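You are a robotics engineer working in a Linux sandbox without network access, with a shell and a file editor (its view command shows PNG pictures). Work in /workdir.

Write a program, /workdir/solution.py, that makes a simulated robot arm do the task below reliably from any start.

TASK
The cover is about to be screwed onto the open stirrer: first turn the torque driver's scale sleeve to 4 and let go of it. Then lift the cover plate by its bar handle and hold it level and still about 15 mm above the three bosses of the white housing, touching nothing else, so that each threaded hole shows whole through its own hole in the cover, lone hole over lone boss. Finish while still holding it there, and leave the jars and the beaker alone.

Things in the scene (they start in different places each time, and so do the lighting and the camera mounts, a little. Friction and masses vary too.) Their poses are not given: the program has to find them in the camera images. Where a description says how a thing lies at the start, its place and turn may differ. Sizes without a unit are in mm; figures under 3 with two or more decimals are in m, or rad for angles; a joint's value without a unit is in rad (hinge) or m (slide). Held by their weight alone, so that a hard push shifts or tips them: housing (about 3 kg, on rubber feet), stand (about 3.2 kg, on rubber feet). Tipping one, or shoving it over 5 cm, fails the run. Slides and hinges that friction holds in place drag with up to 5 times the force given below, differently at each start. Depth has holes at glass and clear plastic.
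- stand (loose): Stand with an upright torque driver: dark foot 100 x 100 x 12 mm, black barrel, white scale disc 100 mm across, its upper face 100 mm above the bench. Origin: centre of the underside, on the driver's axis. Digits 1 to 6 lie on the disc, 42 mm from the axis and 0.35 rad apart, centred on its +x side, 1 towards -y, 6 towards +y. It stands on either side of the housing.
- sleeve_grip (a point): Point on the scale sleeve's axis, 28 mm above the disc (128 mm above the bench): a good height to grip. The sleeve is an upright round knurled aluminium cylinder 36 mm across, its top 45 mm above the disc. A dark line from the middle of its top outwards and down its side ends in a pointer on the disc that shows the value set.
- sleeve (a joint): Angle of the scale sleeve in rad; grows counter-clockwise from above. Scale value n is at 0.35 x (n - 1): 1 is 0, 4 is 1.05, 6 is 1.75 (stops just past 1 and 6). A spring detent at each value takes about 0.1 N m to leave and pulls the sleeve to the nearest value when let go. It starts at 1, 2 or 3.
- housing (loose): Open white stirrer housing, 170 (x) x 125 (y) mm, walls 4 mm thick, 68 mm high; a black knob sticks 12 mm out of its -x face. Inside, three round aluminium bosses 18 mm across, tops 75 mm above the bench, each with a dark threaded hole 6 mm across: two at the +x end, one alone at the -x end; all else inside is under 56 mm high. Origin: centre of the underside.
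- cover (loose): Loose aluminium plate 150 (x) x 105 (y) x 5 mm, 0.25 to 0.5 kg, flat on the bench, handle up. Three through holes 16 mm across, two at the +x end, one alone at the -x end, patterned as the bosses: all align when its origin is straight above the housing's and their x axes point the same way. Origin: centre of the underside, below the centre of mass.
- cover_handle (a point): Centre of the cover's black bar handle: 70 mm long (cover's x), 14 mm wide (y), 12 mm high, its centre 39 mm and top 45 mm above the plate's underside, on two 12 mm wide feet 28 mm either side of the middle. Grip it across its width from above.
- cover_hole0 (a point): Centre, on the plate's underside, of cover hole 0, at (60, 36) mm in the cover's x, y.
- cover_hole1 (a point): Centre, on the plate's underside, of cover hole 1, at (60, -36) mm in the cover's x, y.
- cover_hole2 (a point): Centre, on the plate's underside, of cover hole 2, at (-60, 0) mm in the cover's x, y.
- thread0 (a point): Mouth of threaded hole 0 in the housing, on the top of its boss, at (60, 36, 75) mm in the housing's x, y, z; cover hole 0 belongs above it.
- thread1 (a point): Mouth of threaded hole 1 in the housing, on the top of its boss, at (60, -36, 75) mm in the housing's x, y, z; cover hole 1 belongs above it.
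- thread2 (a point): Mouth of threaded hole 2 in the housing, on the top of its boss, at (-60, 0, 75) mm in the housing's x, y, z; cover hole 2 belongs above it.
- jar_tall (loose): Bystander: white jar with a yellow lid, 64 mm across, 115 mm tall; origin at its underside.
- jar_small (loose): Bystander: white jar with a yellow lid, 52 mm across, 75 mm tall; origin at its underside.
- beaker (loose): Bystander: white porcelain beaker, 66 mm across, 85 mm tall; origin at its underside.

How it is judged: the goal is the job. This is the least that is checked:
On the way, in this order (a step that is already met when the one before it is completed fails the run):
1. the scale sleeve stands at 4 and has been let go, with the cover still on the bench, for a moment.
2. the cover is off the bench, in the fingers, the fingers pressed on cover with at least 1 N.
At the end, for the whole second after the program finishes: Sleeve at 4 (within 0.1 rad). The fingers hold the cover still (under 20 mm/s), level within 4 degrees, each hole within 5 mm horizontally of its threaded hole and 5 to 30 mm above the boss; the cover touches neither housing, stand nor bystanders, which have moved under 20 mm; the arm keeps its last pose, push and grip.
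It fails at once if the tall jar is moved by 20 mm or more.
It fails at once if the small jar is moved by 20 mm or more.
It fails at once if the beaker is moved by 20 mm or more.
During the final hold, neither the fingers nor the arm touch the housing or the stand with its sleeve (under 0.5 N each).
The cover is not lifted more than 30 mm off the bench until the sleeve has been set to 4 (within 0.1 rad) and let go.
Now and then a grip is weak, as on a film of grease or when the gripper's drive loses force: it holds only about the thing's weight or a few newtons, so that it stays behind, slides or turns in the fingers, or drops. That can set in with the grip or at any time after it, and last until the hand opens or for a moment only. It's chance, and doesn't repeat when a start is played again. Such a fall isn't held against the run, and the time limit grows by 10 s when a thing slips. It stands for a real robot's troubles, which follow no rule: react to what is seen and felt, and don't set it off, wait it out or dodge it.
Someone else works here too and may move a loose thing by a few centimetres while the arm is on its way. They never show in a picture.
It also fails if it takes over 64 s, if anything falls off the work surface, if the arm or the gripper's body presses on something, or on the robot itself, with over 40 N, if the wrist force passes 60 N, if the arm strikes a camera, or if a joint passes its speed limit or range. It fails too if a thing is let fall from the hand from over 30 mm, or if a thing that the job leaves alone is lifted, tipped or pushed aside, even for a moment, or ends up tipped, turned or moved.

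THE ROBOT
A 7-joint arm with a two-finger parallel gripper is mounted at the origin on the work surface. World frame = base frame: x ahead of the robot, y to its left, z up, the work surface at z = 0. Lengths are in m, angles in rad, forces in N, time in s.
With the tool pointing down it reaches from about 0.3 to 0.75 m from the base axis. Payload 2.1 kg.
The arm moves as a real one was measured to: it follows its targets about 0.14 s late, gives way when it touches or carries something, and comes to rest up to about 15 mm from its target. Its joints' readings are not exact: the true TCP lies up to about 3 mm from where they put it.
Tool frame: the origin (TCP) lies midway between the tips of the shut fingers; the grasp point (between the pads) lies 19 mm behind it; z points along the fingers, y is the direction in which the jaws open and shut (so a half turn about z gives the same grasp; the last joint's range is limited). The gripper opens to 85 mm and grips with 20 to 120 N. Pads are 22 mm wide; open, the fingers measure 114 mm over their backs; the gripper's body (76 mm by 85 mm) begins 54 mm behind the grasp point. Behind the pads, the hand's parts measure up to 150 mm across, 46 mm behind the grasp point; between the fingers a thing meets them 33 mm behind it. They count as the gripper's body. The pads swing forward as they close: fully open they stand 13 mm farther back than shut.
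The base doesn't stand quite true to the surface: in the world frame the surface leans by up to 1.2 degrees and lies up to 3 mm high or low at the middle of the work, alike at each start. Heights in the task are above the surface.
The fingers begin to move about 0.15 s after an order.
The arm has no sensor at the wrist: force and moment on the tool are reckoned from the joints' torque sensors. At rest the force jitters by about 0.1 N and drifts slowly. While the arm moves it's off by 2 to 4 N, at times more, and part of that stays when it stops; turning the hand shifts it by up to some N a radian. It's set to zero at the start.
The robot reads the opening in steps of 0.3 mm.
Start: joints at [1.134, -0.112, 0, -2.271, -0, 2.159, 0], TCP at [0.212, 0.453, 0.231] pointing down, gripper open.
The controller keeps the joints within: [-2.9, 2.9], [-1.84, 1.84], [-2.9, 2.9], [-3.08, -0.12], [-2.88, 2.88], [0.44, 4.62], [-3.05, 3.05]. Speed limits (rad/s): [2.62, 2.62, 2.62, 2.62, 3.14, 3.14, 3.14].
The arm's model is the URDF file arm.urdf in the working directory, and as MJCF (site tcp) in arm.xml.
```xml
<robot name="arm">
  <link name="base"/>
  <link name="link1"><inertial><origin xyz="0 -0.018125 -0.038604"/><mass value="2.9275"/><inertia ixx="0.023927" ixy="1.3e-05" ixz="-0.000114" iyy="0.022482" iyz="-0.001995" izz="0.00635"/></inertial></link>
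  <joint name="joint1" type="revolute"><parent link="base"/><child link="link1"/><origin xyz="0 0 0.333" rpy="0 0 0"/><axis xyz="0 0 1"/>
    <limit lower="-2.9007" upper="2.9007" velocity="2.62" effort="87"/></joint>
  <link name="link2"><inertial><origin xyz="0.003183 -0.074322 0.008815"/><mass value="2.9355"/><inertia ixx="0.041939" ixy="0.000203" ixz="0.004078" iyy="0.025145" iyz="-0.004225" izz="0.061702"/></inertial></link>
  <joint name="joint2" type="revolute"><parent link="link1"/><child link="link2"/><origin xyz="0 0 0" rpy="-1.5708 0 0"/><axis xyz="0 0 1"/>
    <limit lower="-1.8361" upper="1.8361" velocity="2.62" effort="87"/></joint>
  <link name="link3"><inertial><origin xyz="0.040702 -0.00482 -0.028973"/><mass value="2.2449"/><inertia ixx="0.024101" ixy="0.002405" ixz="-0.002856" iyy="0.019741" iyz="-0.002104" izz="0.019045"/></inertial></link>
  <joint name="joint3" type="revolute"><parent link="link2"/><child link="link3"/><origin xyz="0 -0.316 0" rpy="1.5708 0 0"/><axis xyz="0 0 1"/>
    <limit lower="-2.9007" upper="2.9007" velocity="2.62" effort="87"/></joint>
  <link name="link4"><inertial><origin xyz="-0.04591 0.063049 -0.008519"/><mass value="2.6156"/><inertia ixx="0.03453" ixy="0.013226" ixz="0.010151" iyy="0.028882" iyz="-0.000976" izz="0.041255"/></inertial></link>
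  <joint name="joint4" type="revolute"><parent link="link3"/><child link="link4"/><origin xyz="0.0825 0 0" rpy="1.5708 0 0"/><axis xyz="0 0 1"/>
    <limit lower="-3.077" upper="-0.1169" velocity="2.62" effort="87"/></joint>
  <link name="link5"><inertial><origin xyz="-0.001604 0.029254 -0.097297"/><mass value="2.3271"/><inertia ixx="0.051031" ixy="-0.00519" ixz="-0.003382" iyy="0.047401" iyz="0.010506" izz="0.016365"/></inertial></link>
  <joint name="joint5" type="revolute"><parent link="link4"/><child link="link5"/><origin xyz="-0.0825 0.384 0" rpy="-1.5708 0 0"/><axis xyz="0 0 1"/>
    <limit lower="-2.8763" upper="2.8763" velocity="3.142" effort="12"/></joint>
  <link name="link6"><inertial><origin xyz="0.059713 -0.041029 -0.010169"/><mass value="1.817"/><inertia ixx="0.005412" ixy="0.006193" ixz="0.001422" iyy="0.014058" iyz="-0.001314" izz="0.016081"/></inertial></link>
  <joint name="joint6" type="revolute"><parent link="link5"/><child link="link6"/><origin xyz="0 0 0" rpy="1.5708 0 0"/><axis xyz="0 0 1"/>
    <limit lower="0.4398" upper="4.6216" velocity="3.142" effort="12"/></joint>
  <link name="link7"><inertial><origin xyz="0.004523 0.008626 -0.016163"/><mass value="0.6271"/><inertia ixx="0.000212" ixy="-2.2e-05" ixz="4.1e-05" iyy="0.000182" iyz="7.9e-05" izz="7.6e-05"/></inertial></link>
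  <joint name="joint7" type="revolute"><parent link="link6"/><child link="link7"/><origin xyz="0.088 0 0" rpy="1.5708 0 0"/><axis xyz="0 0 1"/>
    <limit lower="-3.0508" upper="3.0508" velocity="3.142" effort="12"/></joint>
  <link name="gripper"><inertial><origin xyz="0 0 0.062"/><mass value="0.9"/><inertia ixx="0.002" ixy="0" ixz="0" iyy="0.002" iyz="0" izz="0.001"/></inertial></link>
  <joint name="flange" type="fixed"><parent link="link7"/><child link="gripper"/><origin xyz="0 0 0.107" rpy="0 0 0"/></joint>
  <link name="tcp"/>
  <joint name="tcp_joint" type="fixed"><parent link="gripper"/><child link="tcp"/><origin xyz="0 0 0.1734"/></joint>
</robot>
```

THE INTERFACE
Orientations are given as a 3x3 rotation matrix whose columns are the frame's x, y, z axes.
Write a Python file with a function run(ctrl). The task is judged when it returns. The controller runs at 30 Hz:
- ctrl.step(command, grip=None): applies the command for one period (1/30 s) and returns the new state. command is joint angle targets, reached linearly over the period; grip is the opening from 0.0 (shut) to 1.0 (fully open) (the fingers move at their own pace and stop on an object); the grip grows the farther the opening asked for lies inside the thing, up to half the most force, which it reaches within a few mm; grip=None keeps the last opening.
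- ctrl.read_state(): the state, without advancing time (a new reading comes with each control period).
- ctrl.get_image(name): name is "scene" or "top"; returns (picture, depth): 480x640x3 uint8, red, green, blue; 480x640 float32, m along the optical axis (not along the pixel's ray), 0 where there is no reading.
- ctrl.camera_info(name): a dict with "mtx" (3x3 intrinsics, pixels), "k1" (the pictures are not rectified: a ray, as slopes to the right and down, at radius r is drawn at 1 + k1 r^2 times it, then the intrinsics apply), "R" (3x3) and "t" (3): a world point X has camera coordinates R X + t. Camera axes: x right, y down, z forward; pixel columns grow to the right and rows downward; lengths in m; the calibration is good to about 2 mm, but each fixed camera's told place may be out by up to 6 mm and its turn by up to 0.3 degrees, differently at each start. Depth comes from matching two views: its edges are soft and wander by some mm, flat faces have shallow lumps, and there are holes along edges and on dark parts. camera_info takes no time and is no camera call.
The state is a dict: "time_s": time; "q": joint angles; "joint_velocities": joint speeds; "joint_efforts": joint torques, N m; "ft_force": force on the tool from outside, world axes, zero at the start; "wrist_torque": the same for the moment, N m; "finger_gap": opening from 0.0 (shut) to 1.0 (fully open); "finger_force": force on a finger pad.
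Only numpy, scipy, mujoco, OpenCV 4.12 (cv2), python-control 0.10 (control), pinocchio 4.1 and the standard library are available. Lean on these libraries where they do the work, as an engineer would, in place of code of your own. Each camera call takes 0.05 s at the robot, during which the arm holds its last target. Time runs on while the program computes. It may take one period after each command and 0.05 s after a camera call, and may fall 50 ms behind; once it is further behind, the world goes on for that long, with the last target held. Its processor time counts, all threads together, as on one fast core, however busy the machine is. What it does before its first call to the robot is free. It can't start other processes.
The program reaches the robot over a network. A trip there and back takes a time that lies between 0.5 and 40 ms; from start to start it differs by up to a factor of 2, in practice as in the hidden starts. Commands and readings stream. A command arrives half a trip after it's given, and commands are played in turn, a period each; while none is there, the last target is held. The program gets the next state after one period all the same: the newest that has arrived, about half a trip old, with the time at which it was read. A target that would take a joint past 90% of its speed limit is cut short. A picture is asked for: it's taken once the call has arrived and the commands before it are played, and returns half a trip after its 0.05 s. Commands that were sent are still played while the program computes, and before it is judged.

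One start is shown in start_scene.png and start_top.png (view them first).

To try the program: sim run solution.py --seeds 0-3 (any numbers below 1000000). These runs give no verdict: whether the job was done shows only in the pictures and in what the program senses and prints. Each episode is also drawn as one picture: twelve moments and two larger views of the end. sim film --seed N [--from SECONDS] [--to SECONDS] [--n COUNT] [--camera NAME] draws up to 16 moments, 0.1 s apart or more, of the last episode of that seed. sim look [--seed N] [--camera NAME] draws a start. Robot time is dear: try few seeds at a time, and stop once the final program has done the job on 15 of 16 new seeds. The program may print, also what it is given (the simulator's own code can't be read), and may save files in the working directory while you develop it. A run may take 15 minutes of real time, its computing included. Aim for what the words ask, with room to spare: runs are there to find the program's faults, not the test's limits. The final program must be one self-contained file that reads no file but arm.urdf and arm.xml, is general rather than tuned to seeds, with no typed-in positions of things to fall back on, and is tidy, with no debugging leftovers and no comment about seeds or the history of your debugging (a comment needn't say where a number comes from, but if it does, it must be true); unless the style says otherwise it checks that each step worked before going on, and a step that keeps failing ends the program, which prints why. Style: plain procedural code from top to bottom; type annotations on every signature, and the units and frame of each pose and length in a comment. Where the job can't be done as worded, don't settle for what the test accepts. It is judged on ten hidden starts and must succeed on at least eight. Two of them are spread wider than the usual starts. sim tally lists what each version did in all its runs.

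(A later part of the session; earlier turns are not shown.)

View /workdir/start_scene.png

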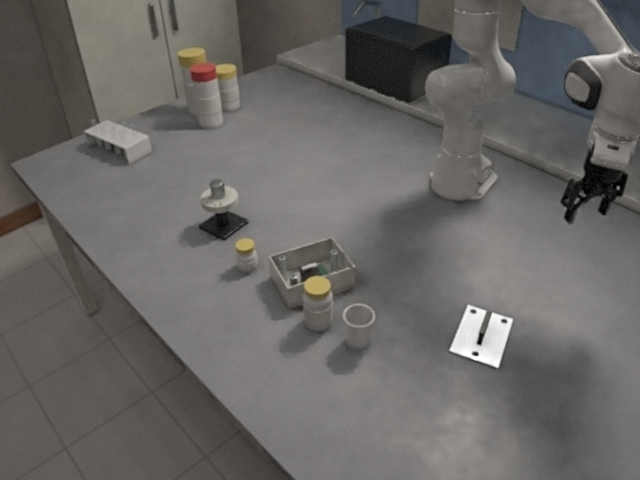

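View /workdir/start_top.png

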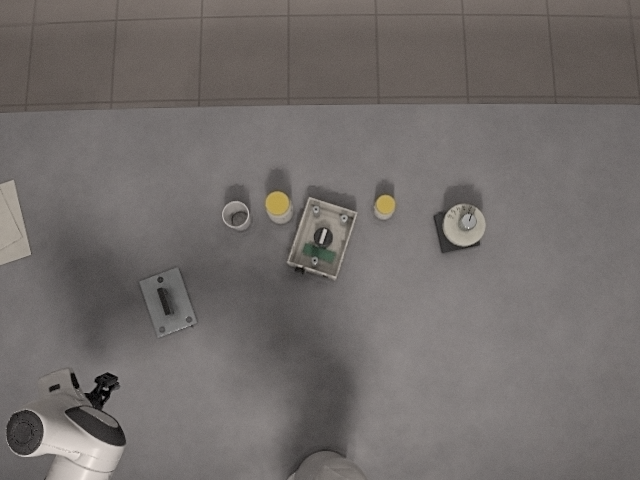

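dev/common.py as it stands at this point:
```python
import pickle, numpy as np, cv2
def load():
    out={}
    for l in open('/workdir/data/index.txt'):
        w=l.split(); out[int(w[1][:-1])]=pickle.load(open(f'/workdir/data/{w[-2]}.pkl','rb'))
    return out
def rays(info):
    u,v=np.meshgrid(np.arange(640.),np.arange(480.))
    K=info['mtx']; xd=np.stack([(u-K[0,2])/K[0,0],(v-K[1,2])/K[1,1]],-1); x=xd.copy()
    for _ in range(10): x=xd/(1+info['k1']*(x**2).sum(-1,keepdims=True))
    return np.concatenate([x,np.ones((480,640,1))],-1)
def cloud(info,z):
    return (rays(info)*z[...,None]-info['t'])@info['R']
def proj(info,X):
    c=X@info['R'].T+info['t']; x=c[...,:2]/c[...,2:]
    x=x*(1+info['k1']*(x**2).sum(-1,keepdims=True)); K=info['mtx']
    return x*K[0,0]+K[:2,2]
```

```bash
cd /workdir; cat > dev/vision.py <<'E'
from dataclasses import dataclass, replace
from typing import Any

import cv2
import mujoco
import numpy as np
from scipy.spatial.transform import Rotation

Array = np.ndarray
UP = np.array([0.0, 0.0, 1.0])

# The things; lengths in m, each in its own frame.
DISC_RADIUS, DISC_TOP = 0.050, 0.100
SLEEVE_RADIUS, SLEEVE_TOP = 0.018, 0.145
DIGIT_RADIUS = 0.042
DETENT = 0.35  # rad from one scale value to the next
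WANTED_VALUE = 4
RIM_TOP, BOSS_TOP = 0.068, 0.075
PLATE_TOP, BAR_TOP = 0.005, 0.045
BAR_CENTRE = np.array([0.0, 0.0, 0.039])
HOLES = np.array([[0.060, 0.036, 0.0], [0.060, -0.036, 0.0], [-0.060, 0.0, 0.0]])

# The part of the bench that is searched, as a map; m, bench frame.
MAP_CORNER = np.array([0.15, -0.66])
MAP_CELL = 0.004
MAP_SHAPE = (185, 330)  # cells along x, y
WORK_MIDDLE = np.array([0.5, 0.0, 0.0])  # m, world frame; the bench is taken to pass through it


@dataclass
class Camera:
    name: str
    matrix: Array  # intrinsics, pixels
    k1: float
    pose: Array  # camera in the bench frame
    rays: Array  # per pixel, the ray at depth 1, camera frame
    depth_scale: float  # true depth over reported depth


@dataclass
class View:
    camera: Camera
    shade: Array  # log brightness
    depth: Array  # m along the optical axis, 0 where unknown
    layers: Array  # per pixel: shade gradient along u and v, nearest depth around it (m)


# ---------------------------------------------------------------- geometry

def make_pose(position: Array, yaw: float = 0.0, pitch: float = 0.0) -> Array:
    """Pose at position (m), turned by yaw about z and then by pitch about its own y (rad)."""
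    pose = np.eye(4)
    pose[:3, :3] = Rotation.from_euler("ZY", [yaw, pitch]).as_matrix()
    pose[:3, 3] = position
    return pose


def nudged(pose: Array, change: Array) -> Array:
    """Pose shifted by change[:3] (m) and turned about its origin by change[3:] (rad), parent axes."""
    result = pose.copy()
    result[:3, 3] += change[:3]
    result[:3, :3] = Rotation.from_rotvec(change[3:]).as_matrix() @ pose[:3, :3]
    return result


def difference(goal: Array, pose: Array) -> Array:
    """The change (m, rad; parent axes) that nudges pose onto goal."""
    turn = Rotation.from_matrix(goal[:3, :3] @ pose[:3, :3].T).as_rotvec()
    return np.concatenate([goal[:3, 3] - pose[:3, 3], turn])


def transform(pose: Array, points: Array) -> Array:
    """Points (m) from the pose's frame into its parent frame."""
    return points @ pose[:3, :3].T + pose[:3, 3]


def yaw_of(pose: Array) -> float:
    """Heading (rad) of the pose's x axis in its parent frame."""
    return float(np.arctan2(pose[1, 0], pose[0, 0]))


def wrap(angle: float) -> float:
    """The same angle (rad) within a half turn of zero."""
    return (angle + np.pi) % (2 * np.pi) - np.pi


def polar(radius: Array | float, angle: Array | float, height: float) -> Array:
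    """Points at radius (m), angle (rad) and height (m) about the z axis of their frame."""
    x, y = radius * np.cos(angle), radius * np.sin(angle)
    return np.stack([x, y, np.full_like(x, height)], axis=-1)


# ---------------------------------------------------------------- edge models
# A model has one row per edge sample, in the thing's frame: point (m), tangent (seen from above
# the brighter side is on its left) and the normal of the face that must be turned to the camera.

def circle_edges(centre: Array, radius: float, count: int, bright: bool) -> Array:
    """Level circle (m, thing's frame) that is brighter, or darker, inside."""
    outward = polar(1.0, np.linspace(0, 2 * np.pi, count, endpoint=False), 0.0)
    tangent = np.cross(UP, outward) * (1 if bright else -1)
    return np.hstack([centre + radius * outward, tangent, np.tile(UP, (count, 1))])


def rectangle_edges(length: float, width: float, height: float, bright: bool,
                    underside: bool = False) -> Array:
    """Level, centred rectangle (m, thing's frame); an underside shows only on the near sides."""
    corners = np.array([[1, 1], [-1, 1], [-1, -1], [1, -1]]) * [length / 2, width / 2]
    corners = np.column_stack([corners, np.full(4, height)])
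    rows = []
    for start, end in zip(corners, np.roll(corners, -1, axis=0)):
        side = np.linalg.norm(end - start)
        along, count = (end - start) / side, max(2, round(side / 0.006))
        facing = np.cross(along, UP) if underside else UP
        for share in (np.arange(count) + 0.5) / count:
            rows.append([*(start + share * (end - start)), *(along if bright else -along), *facing])
    return np.array(rows)


def placed_edges(model: Array, pose: Array) -> Array:
    """The model carried into the pose's parent frame."""
    rotation = pose[:3, :3].T
    return np.hstack([transform(pose, model[:, :3]), model[:, 3:6] @ rotation, model[:, 6:] @ rotation])


DISC = circle_edges(DISC_TOP * UP, DISC_RADIUS, 56, True)
STAND = np.vstack([DISC, circle_edges(SLEEVE_TOP * UP, SLEEVE_RADIUS, 12, True),
                   rectangle_edges(0.100, 0.100, 0.012, False),
                   rectangle_edges(0.100, 0.100, 0.0, False, underside=True)])
THREADS = np.vstack([circle_edges(hole + BOSS_TOP * UP, 0.003, 16, False) for hole in HOLES])
HOUSING = np.vstack([THREADS, rectangle_edges(0.170, 0.125, RIM_TOP, True),
                     rectangle_edges(0.162, 0.117, RIM_TOP, False)])
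COVER_HOLES = np.vstack([circle_edges(hole + PLATE_TOP * UP, 0.008, 16, False) for hole in HOLES])
COVER = np.vstack([COVER_HOLES, rectangle_edges(0.150, 0.105, PLATE_TOP, True),
                   rectangle_edges(0.070, 0.014, BAR_TOP, False)])


# ---------------------------------------------------------------- cameras

def project(camera: Camera, points: Array) -> tuple[Array, Array]:
    """Pixels and depths (m) of points (m, bench frame)."""
    local = (points - camera.pose[:3, 3]) @ camera.pose[:3, :3]
    slopes = local[..., :2] / local[..., 2:]
    slopes = slopes * (1 + camera.k1 * (slopes ** 2).sum(axis=-1, keepdims=True))
    return slopes * np.diag(camera.matrix)[:2] + camera.matrix[:2, 2], local[..., 2]


def sample(image: Array, pixels: Array) -> Array:
    """Image values at a 2-D array of pixels."""
    return cv2.remap(image, pixels.astype(np.float32), None, cv2.INTER_LINEAR,
                     borderMode=cv2.BORDER_REPLICATE)


def told_camera(ctrl: Any, name: str) -> Camera:
    """The camera as calibrated; its pose is still in the world frame."""
    info = ctrl.camera_info(name)
    matrix = np.asarray(info["mtx"], float)
    pose = np.eye(4)
    pose[:3, :3] = np.asarray(info["R"]).T
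    pose[:3, 3] = -pose[:3, :3] @ info["t"]
    u, v = cv2.initInverseRectificationMap(matrix, np.array([info["k1"], 0, 0, 0]), np.eye(3),
                                           np.eye(3), (640, 480), cv2.CV_32FC1)
    return Camera(name, matrix, info["k1"], pose, np.dstack([u, v, np.ones_like(u)]), 1.0)


def take_view(ctrl: Any, camera: Camera) -> View:
    """Take a picture and prepare it for edge fitting."""
    picture, depth = ctrl.get_image(camera.name)
    depth = depth * np.float32(camera.depth_scale)
    shade = np.log(cv2.cvtColor(picture, cv2.COLOR_RGB2GRAY).astype(np.float32) + 10)
    along_u, along_v = (cv2.Scharr(shade, cv2.CV_32F, *order, scale=1 / 32) for order in ((1, 0), (0, 1)))
    nearest = cv2.erode(cv2.medianBlur(np.where(depth > 0, depth, np.float32(9)), 3), np.ones((5, 5)))
    return View(camera, shade, depth, np.dstack([along_u, along_v, nearest]))


def point_cloud(view: View, stride: int) -> Array:
    """Depth readings as points (m, in the frame the camera's pose is given in)."""
    depth = view.depth[::stride, ::stride]
    return transform(view.camera.pose, (view.camera.rays[::stride, ::stride] * depth[..., None])[depth > 0])


def bench_plane(view: View) -> tuple[Array, Array]:
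    """Normal and a point (m) of the bench as this camera sees it, world frame."""
    points = point_cloud(view, 3)
    points = points[(np.abs(points - WORK_MIDDLE) < [0.27, 0.55, 0.04]).all(axis=1)]
    design = np.column_stack([points[:, :2] - WORK_MIDDLE[:2], np.ones(len(points))])
    near = np.ones(len(points), bool)
    for band in (0.015, 0.008, 0.006, 0.006):
        plane = np.linalg.lstsq(design[near], points[near, 2], rcond=None)[0]
        near = np.abs(design @ plane - points[:, 2]) < band
    normal = np.array([-plane[0], -plane[1], 1.0])
    return normal / np.linalg.norm(normal), WORK_MIDDLE + plane[2] * UP


def level_cameras(ctrl: Any) -> tuple[Array, list[Camera]]:
    """Bench frame in the world frame, and the top and scene cameras trued to the bench."""
    cameras = [told_camera(ctrl, name) for name in ("top", "scene")]
    planes = [bench_plane(take_view(ctrl, camera)) for camera in cameras]
    normal = np.mean([plane[0] for plane in planes], axis=0)
    bench = nudged(np.eye(4), np.r_[0, 0, 0, np.cross(UP, normal)])
    bench[:3, 3] = WORK_MIDDLE - transform(bench, WORK_MIDDLE)
    for camera, (own_normal, point) in zip(cameras, planes):
        seen_height = (camera.pose[:3, 3] - point) @ own_normal  # m
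        camera.pose = np.linalg.inv(bench) @ nudged(camera.pose, np.r_[0, 0, 0, np.cross(own_normal, normal)])
        camera.depth_scale = camera.pose[2, 3] / seen_height
    return bench, cameras


# ---------------------------------------------------------------- edge fitting

def edges_in_view(view: View, model: Array, pose: Array) -> tuple[Array, Array, Array, Array]:
    """The model's edges that face the camera: points (m, bench frame), pixels, depths (m) and
    image normals towards the brighter side."""
    edges = placed_edges(model, pose)
    edges = edges[((view.camera.pose[:3, 3] - edges[:, :3]) * edges[:, 6:]).sum(axis=1) > 0]
    pixels, depths = project(view.camera, edges[:, :3])
    along = project(view.camera, edges[:, :3] + 0.001 * edges[:, 3:6])[0] - pixels
    normals = along[:, ::-1] * [1, -1] / np.linalg.norm(along, axis=1, keepdims=True)
    return edges[:, :3], pixels, depths, normals


def contrast(view: View, pixels: Array, depths: Array, normals: Array) -> tuple[Array, Array]:
    """Shade gradient across each edge (rows) at trial pixels (columns), and where nothing hides it.
    Glare on metal can reverse an edge in the oblique view, so there only its size counts."""
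    layers = sample(view.layers, pixels)
    normals = normals.astype(np.float32)
    gradient = layers[..., 0] * normals[:, :1] + layers[..., 1] * normals[:, 1:]
    visible = layers[..., 2] > depths[:, None].astype(np.float32) - 0.06
    return (gradient if view.camera.name == "top" else np.abs(gradient)), visible


def shift_grid(reach: float, step: float, first: Array, second: Array) -> Array:
    """Shifts (m) up to reach along two directions."""
    ticks = np.arange(-round(reach / step), round(reach / step) + 1) * step
    return (ticks[:, None, None] * first + ticks[None, :, None] * second).reshape(-1, 3)


def level_shifts(reach: float, step: float = 0.002) -> Array:
    """Shifts (m, bench frame) up to reach along the bench."""
    return shift_grid(reach, step, *np.eye(3)[:2])


def turned_poses(pose: Array, reach: float, step: float, axis: Array = UP) -> list[Array]:
    """The pose (bench frame) turned by up to reach (rad) either way about an axis through its origin."""
    count = round(reach / step)
    return [nudged(pose, np.r_[0, 0, 0, axis * step * k]) for k in range(-count, count + 1)]


def search(views: list[View], model: Array, poses: list[Array], shifts: Array) -> tuple[Array, float]:
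    """Of all poses under all shifts (m, bench frame), the one best borne out by edges, and its score."""
    scores = np.zeros((len(poses), len(shifts)))
    for view in views:
        for row, pose in zip(scores, poses):
            points, pixels, depths, normals = edges_in_view(view, model, pose)
            centre = points.mean(axis=0)
            offsets = project(view.camera, centre + shifts)[0] - project(view.camera, centre)[0]
            trials = pixels.astype(np.float32)[:, None] + offsets.astype(np.float32)
            gradient, visible = contrast(view, trials, depths, normals)
            row += (visible * gradient / (np.abs(gradient) + 0.06)).sum(axis=0) / len(model)
    best_pose, best_shift = np.unravel_index(scores.argmax(), scores.shape)
    return nudged(poses[best_pose], np.r_[shifts[best_shift], 0, 0, 0]), float(scores.max())


def edge_gaps(view: View, model: Array, pose: Array, window: float) -> tuple[Array, Array, Array]:
    """Per visible edge sample: distance (pixels) to the image edge within about window pixels, that
    edge's strength (0 to 1), and the pixels it moves per unit nudge of the pose (bench frame)."""
    points, pixels, depths, normals = edges_in_view(view, model, pose)
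    steps = np.linspace(-3, 3, 25)
    gradient, visible = contrast(view, pixels[:, None] + steps[:, None] * normals[:, None], depths, normals)
    inner = gradient[:, 1:-1]
    peaks = (inner >= gradient[:, :-2]) & (inner >= gradient[:, 2:]) & (inner > 0)
    strengths = peaks * inner / (np.abs(inner) + 0.04)
    best = (strengths * np.exp(-0.5 * (steps[1:-1] / window) ** 2)).argmax(axis=1)
    around = np.exp(-0.5 * ((steps - steps[best + 1, None]) / 0.6) ** 2) * np.maximum(gradient, 1e-6) ** 2
    gaps = around @ steps / around.sum(axis=1)
    pull = np.stack([((project(view.camera, points + 0.001 * axis)[0] - pixels) * normals).sum(axis=1)
                     for axis in np.eye(3)], axis=1) / 0.001
    jacobian = np.hstack([pull, np.cross(points - pose[:3, 3], pull)])
    keep = visible[:, len(steps) // 2]
    return gaps[keep], strengths[np.arange(len(best)), best][keep], jacobian[keep]


def refine(views: list[View], model: Array, pose: Array, spread: Array) -> Array:
    """Robust fit of the model to image edges, near pose (bench frame); spread is the doubt in pose
    along and about the bench axes (m, rad)."""
    start = pose
    for window in (1.5, 1.2, 1.0, 0.8, 0.8, 0.8):
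        parts = [edge_gaps(view, model, pose, window) for view in views]
        gaps, strengths, jacobian = (np.concatenate(part) for part in zip(*parts))
        weighted = jacobian.T * (strengths ** 2 / (1 + (gaps / window) ** 2) ** 2)
        change = np.linalg.solve(weighted @ jacobian + np.diag(spread ** -2.0),
                                 weighted @ gaps + difference(start, pose) / spread ** 2)
        pose = nudged(pose, change)
    return pose


def support(views: list[View], model: Array, pose: Array) -> float:
    """Share of the model's visible edge samples that lie on an image edge at pose (bench frame)."""
    parts = [edge_gaps(view, model, pose, 0.8) for view in views]
    found = np.concatenate([(np.abs(gaps) < 0.8) & (strengths > 0.35) for gaps, strengths, _ in parts])
    return float(found.sum() / max(len(found), 20))


ON_BENCH = np.array([0.01, 0.01, 1e-5, 1e-5, 1e-5, 0.1])  # doubt (m, rad) in a thing that stands level


# ---------------------------------------------------------------- finding the things

def map_points(height: float) -> Array:
    """Centres of the map's cells at a height (m, bench frame)."""
    cells = np.stack(np.indices(MAP_SHAPE), axis=-1) * MAP_CELL + MAP_CORNER
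    return np.dstack([cells, np.full(MAP_SHAPE, height)])


def occupancy(view: View, low: float, high: float) -> Array:
    """Map that is 1 where the depth shows something between two heights (m, bench frame)."""
    points = point_cloud(view, 1)
    points = points[(points[:, 2] > low) & (points[:, 2] < high)]
    cells = np.rint((points[:, :2] - MAP_CORNER) / MAP_CELL).astype(int)
    cells = cells[((cells >= 0) & (cells < MAP_SHAPE)).all(axis=1)]
    grid = np.zeros(MAP_SHAPE, np.float32)
    grid[cells[:, 0], cells[:, 1]] = 1
    return grid


def box_kernel(length: float, width: float, yaw: float, reach: float) -> Array:
    """Map patch of half-size reach that covers a centred box (m) turned by yaw (rad)."""
    ticks = np.arange(-round(reach / MAP_CELL), round(reach / MAP_CELL) + 1) * MAP_CELL
    x, y = np.meshgrid(ticks, ticks, indexing="ij")
    along, across = x * np.cos(yaw) + y * np.sin(yaw), y * np.cos(yaw) - x * np.sin(yaw)
    inside = np.minimum(length / 2 - np.abs(along), width / 2 - np.abs(across))
    return np.clip(inside / MAP_CELL + 0.5, 0, 1).astype(np.float32)


def map_peaks(responses: Array, yaws: Array, count: int, height: float = 0.0) -> list[Array]:
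    """Poses (bench frame, at height in m) of the best separate peaks of one response map per yaw."""
    best = responses.max(axis=0)
    poses = []
    for _ in range(count):
        row, column = np.unravel_index(best.argmax(), MAP_SHAPE)
        place = MAP_CORNER + MAP_CELL * np.array([row, column])
        poses.append(make_pose(np.r_[place, height], yaws[responses[:, row, column].argmax()]))
        cv2.circle(best, (int(column), int(row)), 10, -9.0, -1)
    return poses


def best_match(view: View, model: Array, guesses: list[Array], reach: float) -> Array:
    """Best fit of the model within reach (m) of any guess (bench frame), either way round."""
    matches = [search([view], model, turned_poses(guess @ make_pose(np.zeros(3), flip), 0.16, 0.04),
                      level_shifts(reach)) for guess in guesses for flip in (0.0, np.pi)]
    return refine([view], model, max(matches, key=lambda match: match[1])[0], ON_BENCH)


def find_housing(top: View) -> Array:
    """Housing pose (bench frame): its walls in the depth, then its rim and threads in the picture."""
    walls = occupancy(top, 0.025, 0.085)
    yaws = np.arange(0, np.pi, np.pi / 18)
    responses = []
    for yaw in yaws:
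        inner, wall, outer = (box_kernel(0.166 + grow, 0.121 + grow, yaw, 0.13) for grow in (-0.016, 0.016, 0.04))
        kernel = (wall - inner) / (wall - inner).sum() - (outer - wall) / (outer - wall).sum()
        responses.append(cv2.filter2D(walls, -1, kernel, borderType=cv2.BORDER_CONSTANT))
    return best_match(top, HOUSING, map_peaks(np.array(responses), yaws, 2), 0.014)


def find_cover(top: View, height: float) -> Array:
    """Pose (bench frame) of the cover lying level at a height (m): dark bars, then the whole outline."""
    shade = sample(top.shade, project(top.camera, map_points(height + BAR_TOP))[0])
    dark = cv2.morphologyEx(shade, cv2.MORPH_BLACKHAT, cv2.getStructuringElement(cv2.MORPH_ELLIPSE, (9, 9)))
    dark = np.minimum(dark, 0.5)
    yaws = np.arange(0, np.pi, np.pi / 18)
    responses = []
    for yaw in yaws:
        bar, around = box_kernel(0.070, 0.014, yaw, 0.06), box_kernel(0.095, 0.050, yaw, 0.06)
        responses.append(cv2.filter2D(dark, -1, bar / bar.sum() - (around - bar) / (around - bar).sum()))
    return best_match(top, COVER, map_peaks(np.array(responses), yaws, 5, height), 0.010)


def thin_marks(view: View) -> Array:
    """Image of how much darker than its surroundings each thin mark is."""
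    return cv2.morphologyEx(view.shade, cv2.MORPH_BLACKHAT, np.ones((5, 5)))


def ring_profile(view: View, marks: Array, stand: Array, radii: Array, angles: Array, height: float) -> Array:
    """Darkness of the marks at each angle (rad), averaged over radii at a height (m, stand's frame)."""
    points = transform(stand, polar(radii[:, None], angles, height))
    return sample(marks, project(view.camera, points)[0]).mean(axis=0)


def find_stand(top: View) -> Array:
    """Stand pose (bench frame): the disc gives its place, digits and square foot its heading."""
    raised = occupancy(top, 0.085, 0.16)
    disc, around = (cv2.circle(np.zeros((37, 37), np.float32), (18, 18), round(radius / MAP_CELL), 1.0, -1)
                    for radius in (DISC_RADIUS, DISC_RADIUS + 0.02))
    response = cv2.filter2D(raised, -1, disc / disc.sum() - (around - disc) / (around - disc).sum())
    stand, _ = search([top], DISC, map_peaks(response[None], np.zeros(1), 1), level_shifts(0.016))
    stand = refine([top], DISC, stand, ON_BENCH)
    stand = make_pose(stand[:3, 3])
    yaws = np.radians(np.arange(360))
    darkness = ring_profile(top, thin_marks(top), stand, DIGIT_RADIUS + np.linspace(-0.004, 0.004, 7), yaws, DISC_TOP)
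    offsets = wrap(yaws[None] - yaws[:, None]) / DETENT  # in digits from the middle of the scale
    comb = (np.abs(offsets) < 3) * (1 - np.cos(2 * np.pi * offsets))
    digits = comb @ np.sqrt(np.maximum(darkness - np.median(darkness), 0))
    foot = np.array([search([top], STAND, [make_pose(stand[:3, 3], yaw)], np.zeros((1, 3)))[1] for yaw in yaws[:90]])
    score = digits / digits.max() + 0.5 * np.tile((foot - foot.min()) / np.ptp(foot), 4)
    return refine([top], STAND, make_pose(stand[:3, 3], yaws[score.argmax()]), ON_BENCH)


def read_scale(top: View, stand: Array) -> float:
    """The scale value, unrounded, that the sleeve's line points to; stand is its pose (bench frame)."""
    values = np.arange(0.4, 6.6, 0.05)
    angles = (values - 3.5) * DETENT  # rad, stand's frame
    marks = thin_marks(top)
    line = ring_profile(top, marks, stand, np.linspace(0.005, 0.015, 9), angles, SLEEVE_TOP)
    pointer = ring_profile(top, marks, stand, np.linspace(0.021, 0.031, 9), angles, DISC_TOP)
    top.dbg=(values[line.argmax()],values[pointer.argmax()],line.max(),pointer.max())
    return float(values[(line + 0.5 * pointer).argmax()])


def register_scene(scene: View, things: list[tuple[Array, Array]]) -> None:
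    """Move the scene camera so that it sees the things (model, pose in the bench frame) where the top one does."""
    middle = make_pose(np.mean([pose[:3, 3] for _, pose in things], axis=0))
    model = np.vstack([placed_edges(edges, np.linalg.inv(middle) @ pose) for edges, pose in things])
    seen, _ = search([scene], model, turned_poses(middle, 0.012, 0.004), level_shifts(0.022))
    seen = refine([scene], model, seen, np.array([0.01, 0.01, 0.002, 0.001, 0.001, 0.01]))
    scene.dbg=difference(seen,middle)
    scene.camera.pose = middle @ np.linalg.inv(seen) @ scene.camera.pose
E
cat > dev/t1.py <<'E'
from common import load
import vision as S, numpy as np, cv2, time
cv2.setNumThreads(1)
np.set_printoptions(precision=3,suppress=True,linewidth=200)
class Fake:
    def __init__(s,d): s.d=d; s.n={'top':0,'scene':0}
    def camera_info(s,n): return s.d[n+'_info']
    def get_image(s,n): s.n[n]+=1; return s.d[n][s.n[n]%len(s.d[n])]
def overlay(view,img,model,pose,half=48,k=4):
    pts,px,dep,nr=S.edges_in_view(view,model,pose)
    g,vis=S.contrast(view,px[:,None],dep,nr)
    c=np.round((px.max(0)+px.min(0))/2).astype(int)
    im=cv2.getRectSubPix(img[...,::-1].copy(),(2*half+1,2*half+1),(float(c[0]),float(c[1])))
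    im=cv2.resize(im,None,fx=k,fy=k,interpolation=cv2.INTER_CUBIC)
    for p,v in zip(px,vis[:,0]):
        q=(p-c+half+.5)*k-.5; cv2.circle(im,(int(q[0]*16),int(q[1]*16)),14,(0,0,255) if v else (255,0,0),-1,cv2.LINE_AA,4)
    return im
if __name__=='__main__':
  D=load(); T=[];U=[]
  for s in sorted(D):
    f=Fake(D[s]); t0=time.process_time()
    bench,cams=S.level_cameras(f); top,scene=[S.take_view(f,c) for c in cams]; t1=time.process_time()
    H=S.find_housing(top); t2=time.process_time(); C=S.find_cover(top,0); t3=time.process_time(); St=S.find_stand(top); t4=time.process_time()
    val=S.read_scale(top,St); th=[(S.HOUSING,H),(S.COVER,C),(S.STAND,St)]; S.register_scene(scene,th); t5=time.process_time()
    print(s,'val %.2f'%val,np.array(top.dbg),'t',np.diff([t0,t1,t2,t3,t4,t5]),'reg',scene.dbg*1e3)
    for m,p in th:
        p2=S.refine([scene],m,p,S.ON_BENCH)
        print('    ',p[:2,3],'%6.1f'%np.degrees(S.yaw_of(p)),'sup %.2f %.2f'%(S.support([top],m,p),S.support([scene],m,p)),(S.difference(p2,p)*1e3)[[0,1,5]])
    T.append(np.hstack([overlay(top,D[s]['top'][2][0],m,p,k=3) for m,p in th])); U.append(np.hstack([overlay(scene,D[s]['scene'][2][0],m,p,k=3) for m,p in th]))
  for L,n in ((T,'all'),(U,'z')): cv2.imwrite(f'/workdir/pics/{n}.png',np.vstack([np.hstack(L[i:i+2]) for i in range(0,12,2)]))
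E
cd dev; OMP_NUM_THREADS=1 OPENBLAS_NUM_THREADS=1 python3 t1.py
```

View /workdir/pics/all.png

View /workdir/pics/z.png

```text
0 val 1.90 [1.9   3.25  0.643 0.405] t [0.135 0.14  0.106 0.047 0.051] reg [-6.844 -7.035  0.569 -0.278  0.055 -0.04 ]
     [0.504 0.045]  -22.3 sup 0.94 0.62 [-0.974  0.294 -1.346]
     [0.565 0.219]   93.4 sup 1.00 0.55 [0.79  3.958 3.738]
     [ 0.376 -0.336]  -35.4 sup 0.84 0.76 [-0.319 -1.098  1.383]
1 val 3.15 [3.2   3.1   0.56  0.343] t [0.122 0.125 0.103 0.037 0.047] reg [ 5.557 -4.341 -1.291  0.097 -0.043 -1.632]
     [0.492 0.03 ]   16.6 sup 0.88 0.68 [ 0.069 -0.082  3.39 ]
     [ 0.46  -0.334]   51.1 sup 1.00 0.64 [ 0.313  0.663 -7.331]
     [0.451 0.302]  -44.8 sup 0.82 0.71 [ -0.177  -0.108 -10.929]
2 val 2.15 [2.2   2.05  0.584 0.314] t [0.108 0.124 0.101 0.036 0.05 ] reg [-2.394 -0.667 -3.459  0.663 -0.031 -1.46 ]
     [ 0.64  -0.056]    3.3 sup 0.83 0.64 [-0.959 -0.271 -6.546]
     [ 0.485 -0.354]   24.5 sup 1.00 0.61 [1.04  2.137 3.711]
     [0.483 0.361]    7.4 sup 0.77 0.67 [-0.004 -0.299 -2.329]
3 val 3.10 [3.1   3.1   0.376 0.345] t [0.11  0.127 0.104 0.038 0.054] reg [-6.239  0.455  0.762 -0.292 -0.004 -7.639]
     [0.52  0.026]   -7.3 sup 0.96 0.51 [ 0.51  -0.632 -0.253]
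     [ 0.43  -0.338]  118.9 sup 1.00 0.54 [-1.073  0.11   2.329]
     [0.495 0.349]  -25.6 sup 0.78 0.63 [ -0.341   0.458 -20.1  ]
4 val 2.20 [2.25  2.15  0.845 0.463] t [0.11  0.128 0.107 0.037 0.049] reg [ 3.625 -2.369  1.611 -0.518  0.068  5.142]
     [0.48  0.021]  -11.4 sup 0.82 0.74 [ 0.722  0.428 -7.269]
     [ 0.478 -0.316]  125.6 sup 1.00 0.72 [-0.555 -1.384  5.841]
     [0.549 0.208]   18.8 sup 0.83 0.88 [ -0.136   0.613 -12.849]
5 val 3.15 [3.2   3.15  0.45  0.372] t [0.114 0.13  0.104 0.038 0.046] reg [ 5.819 -2.58   0.157 -0.144  0.016  6.153]
     [0.523 0.087]  -10.1 sup 0.96 0.74 [ 0.52  -0.193  1.94 ]
     [ 0.488 -0.4  ]  -21.0 sup 1.00 0.76 [-0.391 -0.187  2.216]
     [0.444 0.306]  -38.7 sup 0.83 0.60 [ -0.459   1.291 -26.644]
6 val 2.80 [2.65  2.85  0.572 0.645] t [0.109 0.121 0.1   0.035 0.044] reg [ 5.405 -2.36   1.336 -0.129  0.099 -1.316]
     [ 0.486 -0.01 ]  -17.4 sup 0.80 0.75 [-0.082 -0.246 -4.77 ]
     [0.574 0.252] -100.8 sup 1.00 0.74 [-0.013  0.297  4.843]
     [ 0.471 -0.361]   25.7 sup 0.86 0.72 [  0.276  -0.367 -57.986]
7 val 1.20 [1.3   1.15  0.421 0.308] t [0.106 0.118 0.099 0.037 0.047] reg [ 2.92   5.106 -1.072 -0.035  0.108 -4.431]
     [0.53  0.022]    4.9 sup 0.95 0.68 [ 0.08   0.54  -5.144]
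     [ 0.534 -0.399]   66.9 sup 1.00 0.67 [0.443 0.553 9.977]
     [0.428 0.225]  -11.9 sup 0.88 0.60 [-0.204 -0.547 -1.404]
8 val 1.85 [1.65  1.9   0.476 0.448] t [0.106 0.117 0.096 0.034 0.049] reg [ 1.397  5.787 -1.778 -0.033  0.1   -1.424]
     [ 0.526 -0.06 ]   -4.3 sup 0.91 0.44 [ 1.159  1.893 -1.091]
     [0.482 0.189]  -80.5 sup 1.00 0.57 [ 0.178 -0.853 16.073]
     [ 0.467 -0.302]   37.7 sup 0.87 0.86 [-0.617 -0.883 -9.834]
9 val 3.15 [3.25  3.15  0.348 0.429] t [0.101 0.114 0.095 0.035 0.045] reg [-7.555 -1.092 -0.02   0.112 -0.092  0.155]
     [0.525 0.006]   12.5 sup 0.90 0.67 [ 0.135 -0.602  1.633]
     [ 0.443 -0.245] -128.7 sup 1.00 0.69 [ 0.742  1.177 -5.017]
     [0.417 0.282]   18.6 sup 0.89 0.71 [ -0.168   0.365 -10.379]
10 val 1.75 [2.    1.65  0.522 0.388] t [0.104 0.117 0.099 0.034 0.047] reg [-5.148  9.094  0.507  0.046  0.005  2.842]
     [ 0.576 -0.006]   13.2 sup 0.85 0.78 [ 0.125 -0.757  2.866]
     [0.518 0.225]   55.2 sup 1.00 0.75 [0.138 0.648 0.95 ]
     [ 0.473 -0.408]  -34.2 sup 0.82 0.80 [-0.211 -0.283  5.687]
11 val 1.00 [0.95  0.4   0.564 0.529] t [0.104 0.117 0.1   0.04  0.049] reg [ 4.914 -1.894 -0.274 -0.067  0.143  3.273]
     [ 0.513 -0.075]  -14.4 sup 0.85 0.50 [ 0.604  1.638 -8.871]
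     [0.376 0.321] -145.0 sup 1.00 0.76 [ 0.093 -0.988 -4.123]
     [ 0.443 -0.397]   -1.9 sup 0.71 0.62 [-3.313 -2.279 10.647]
```

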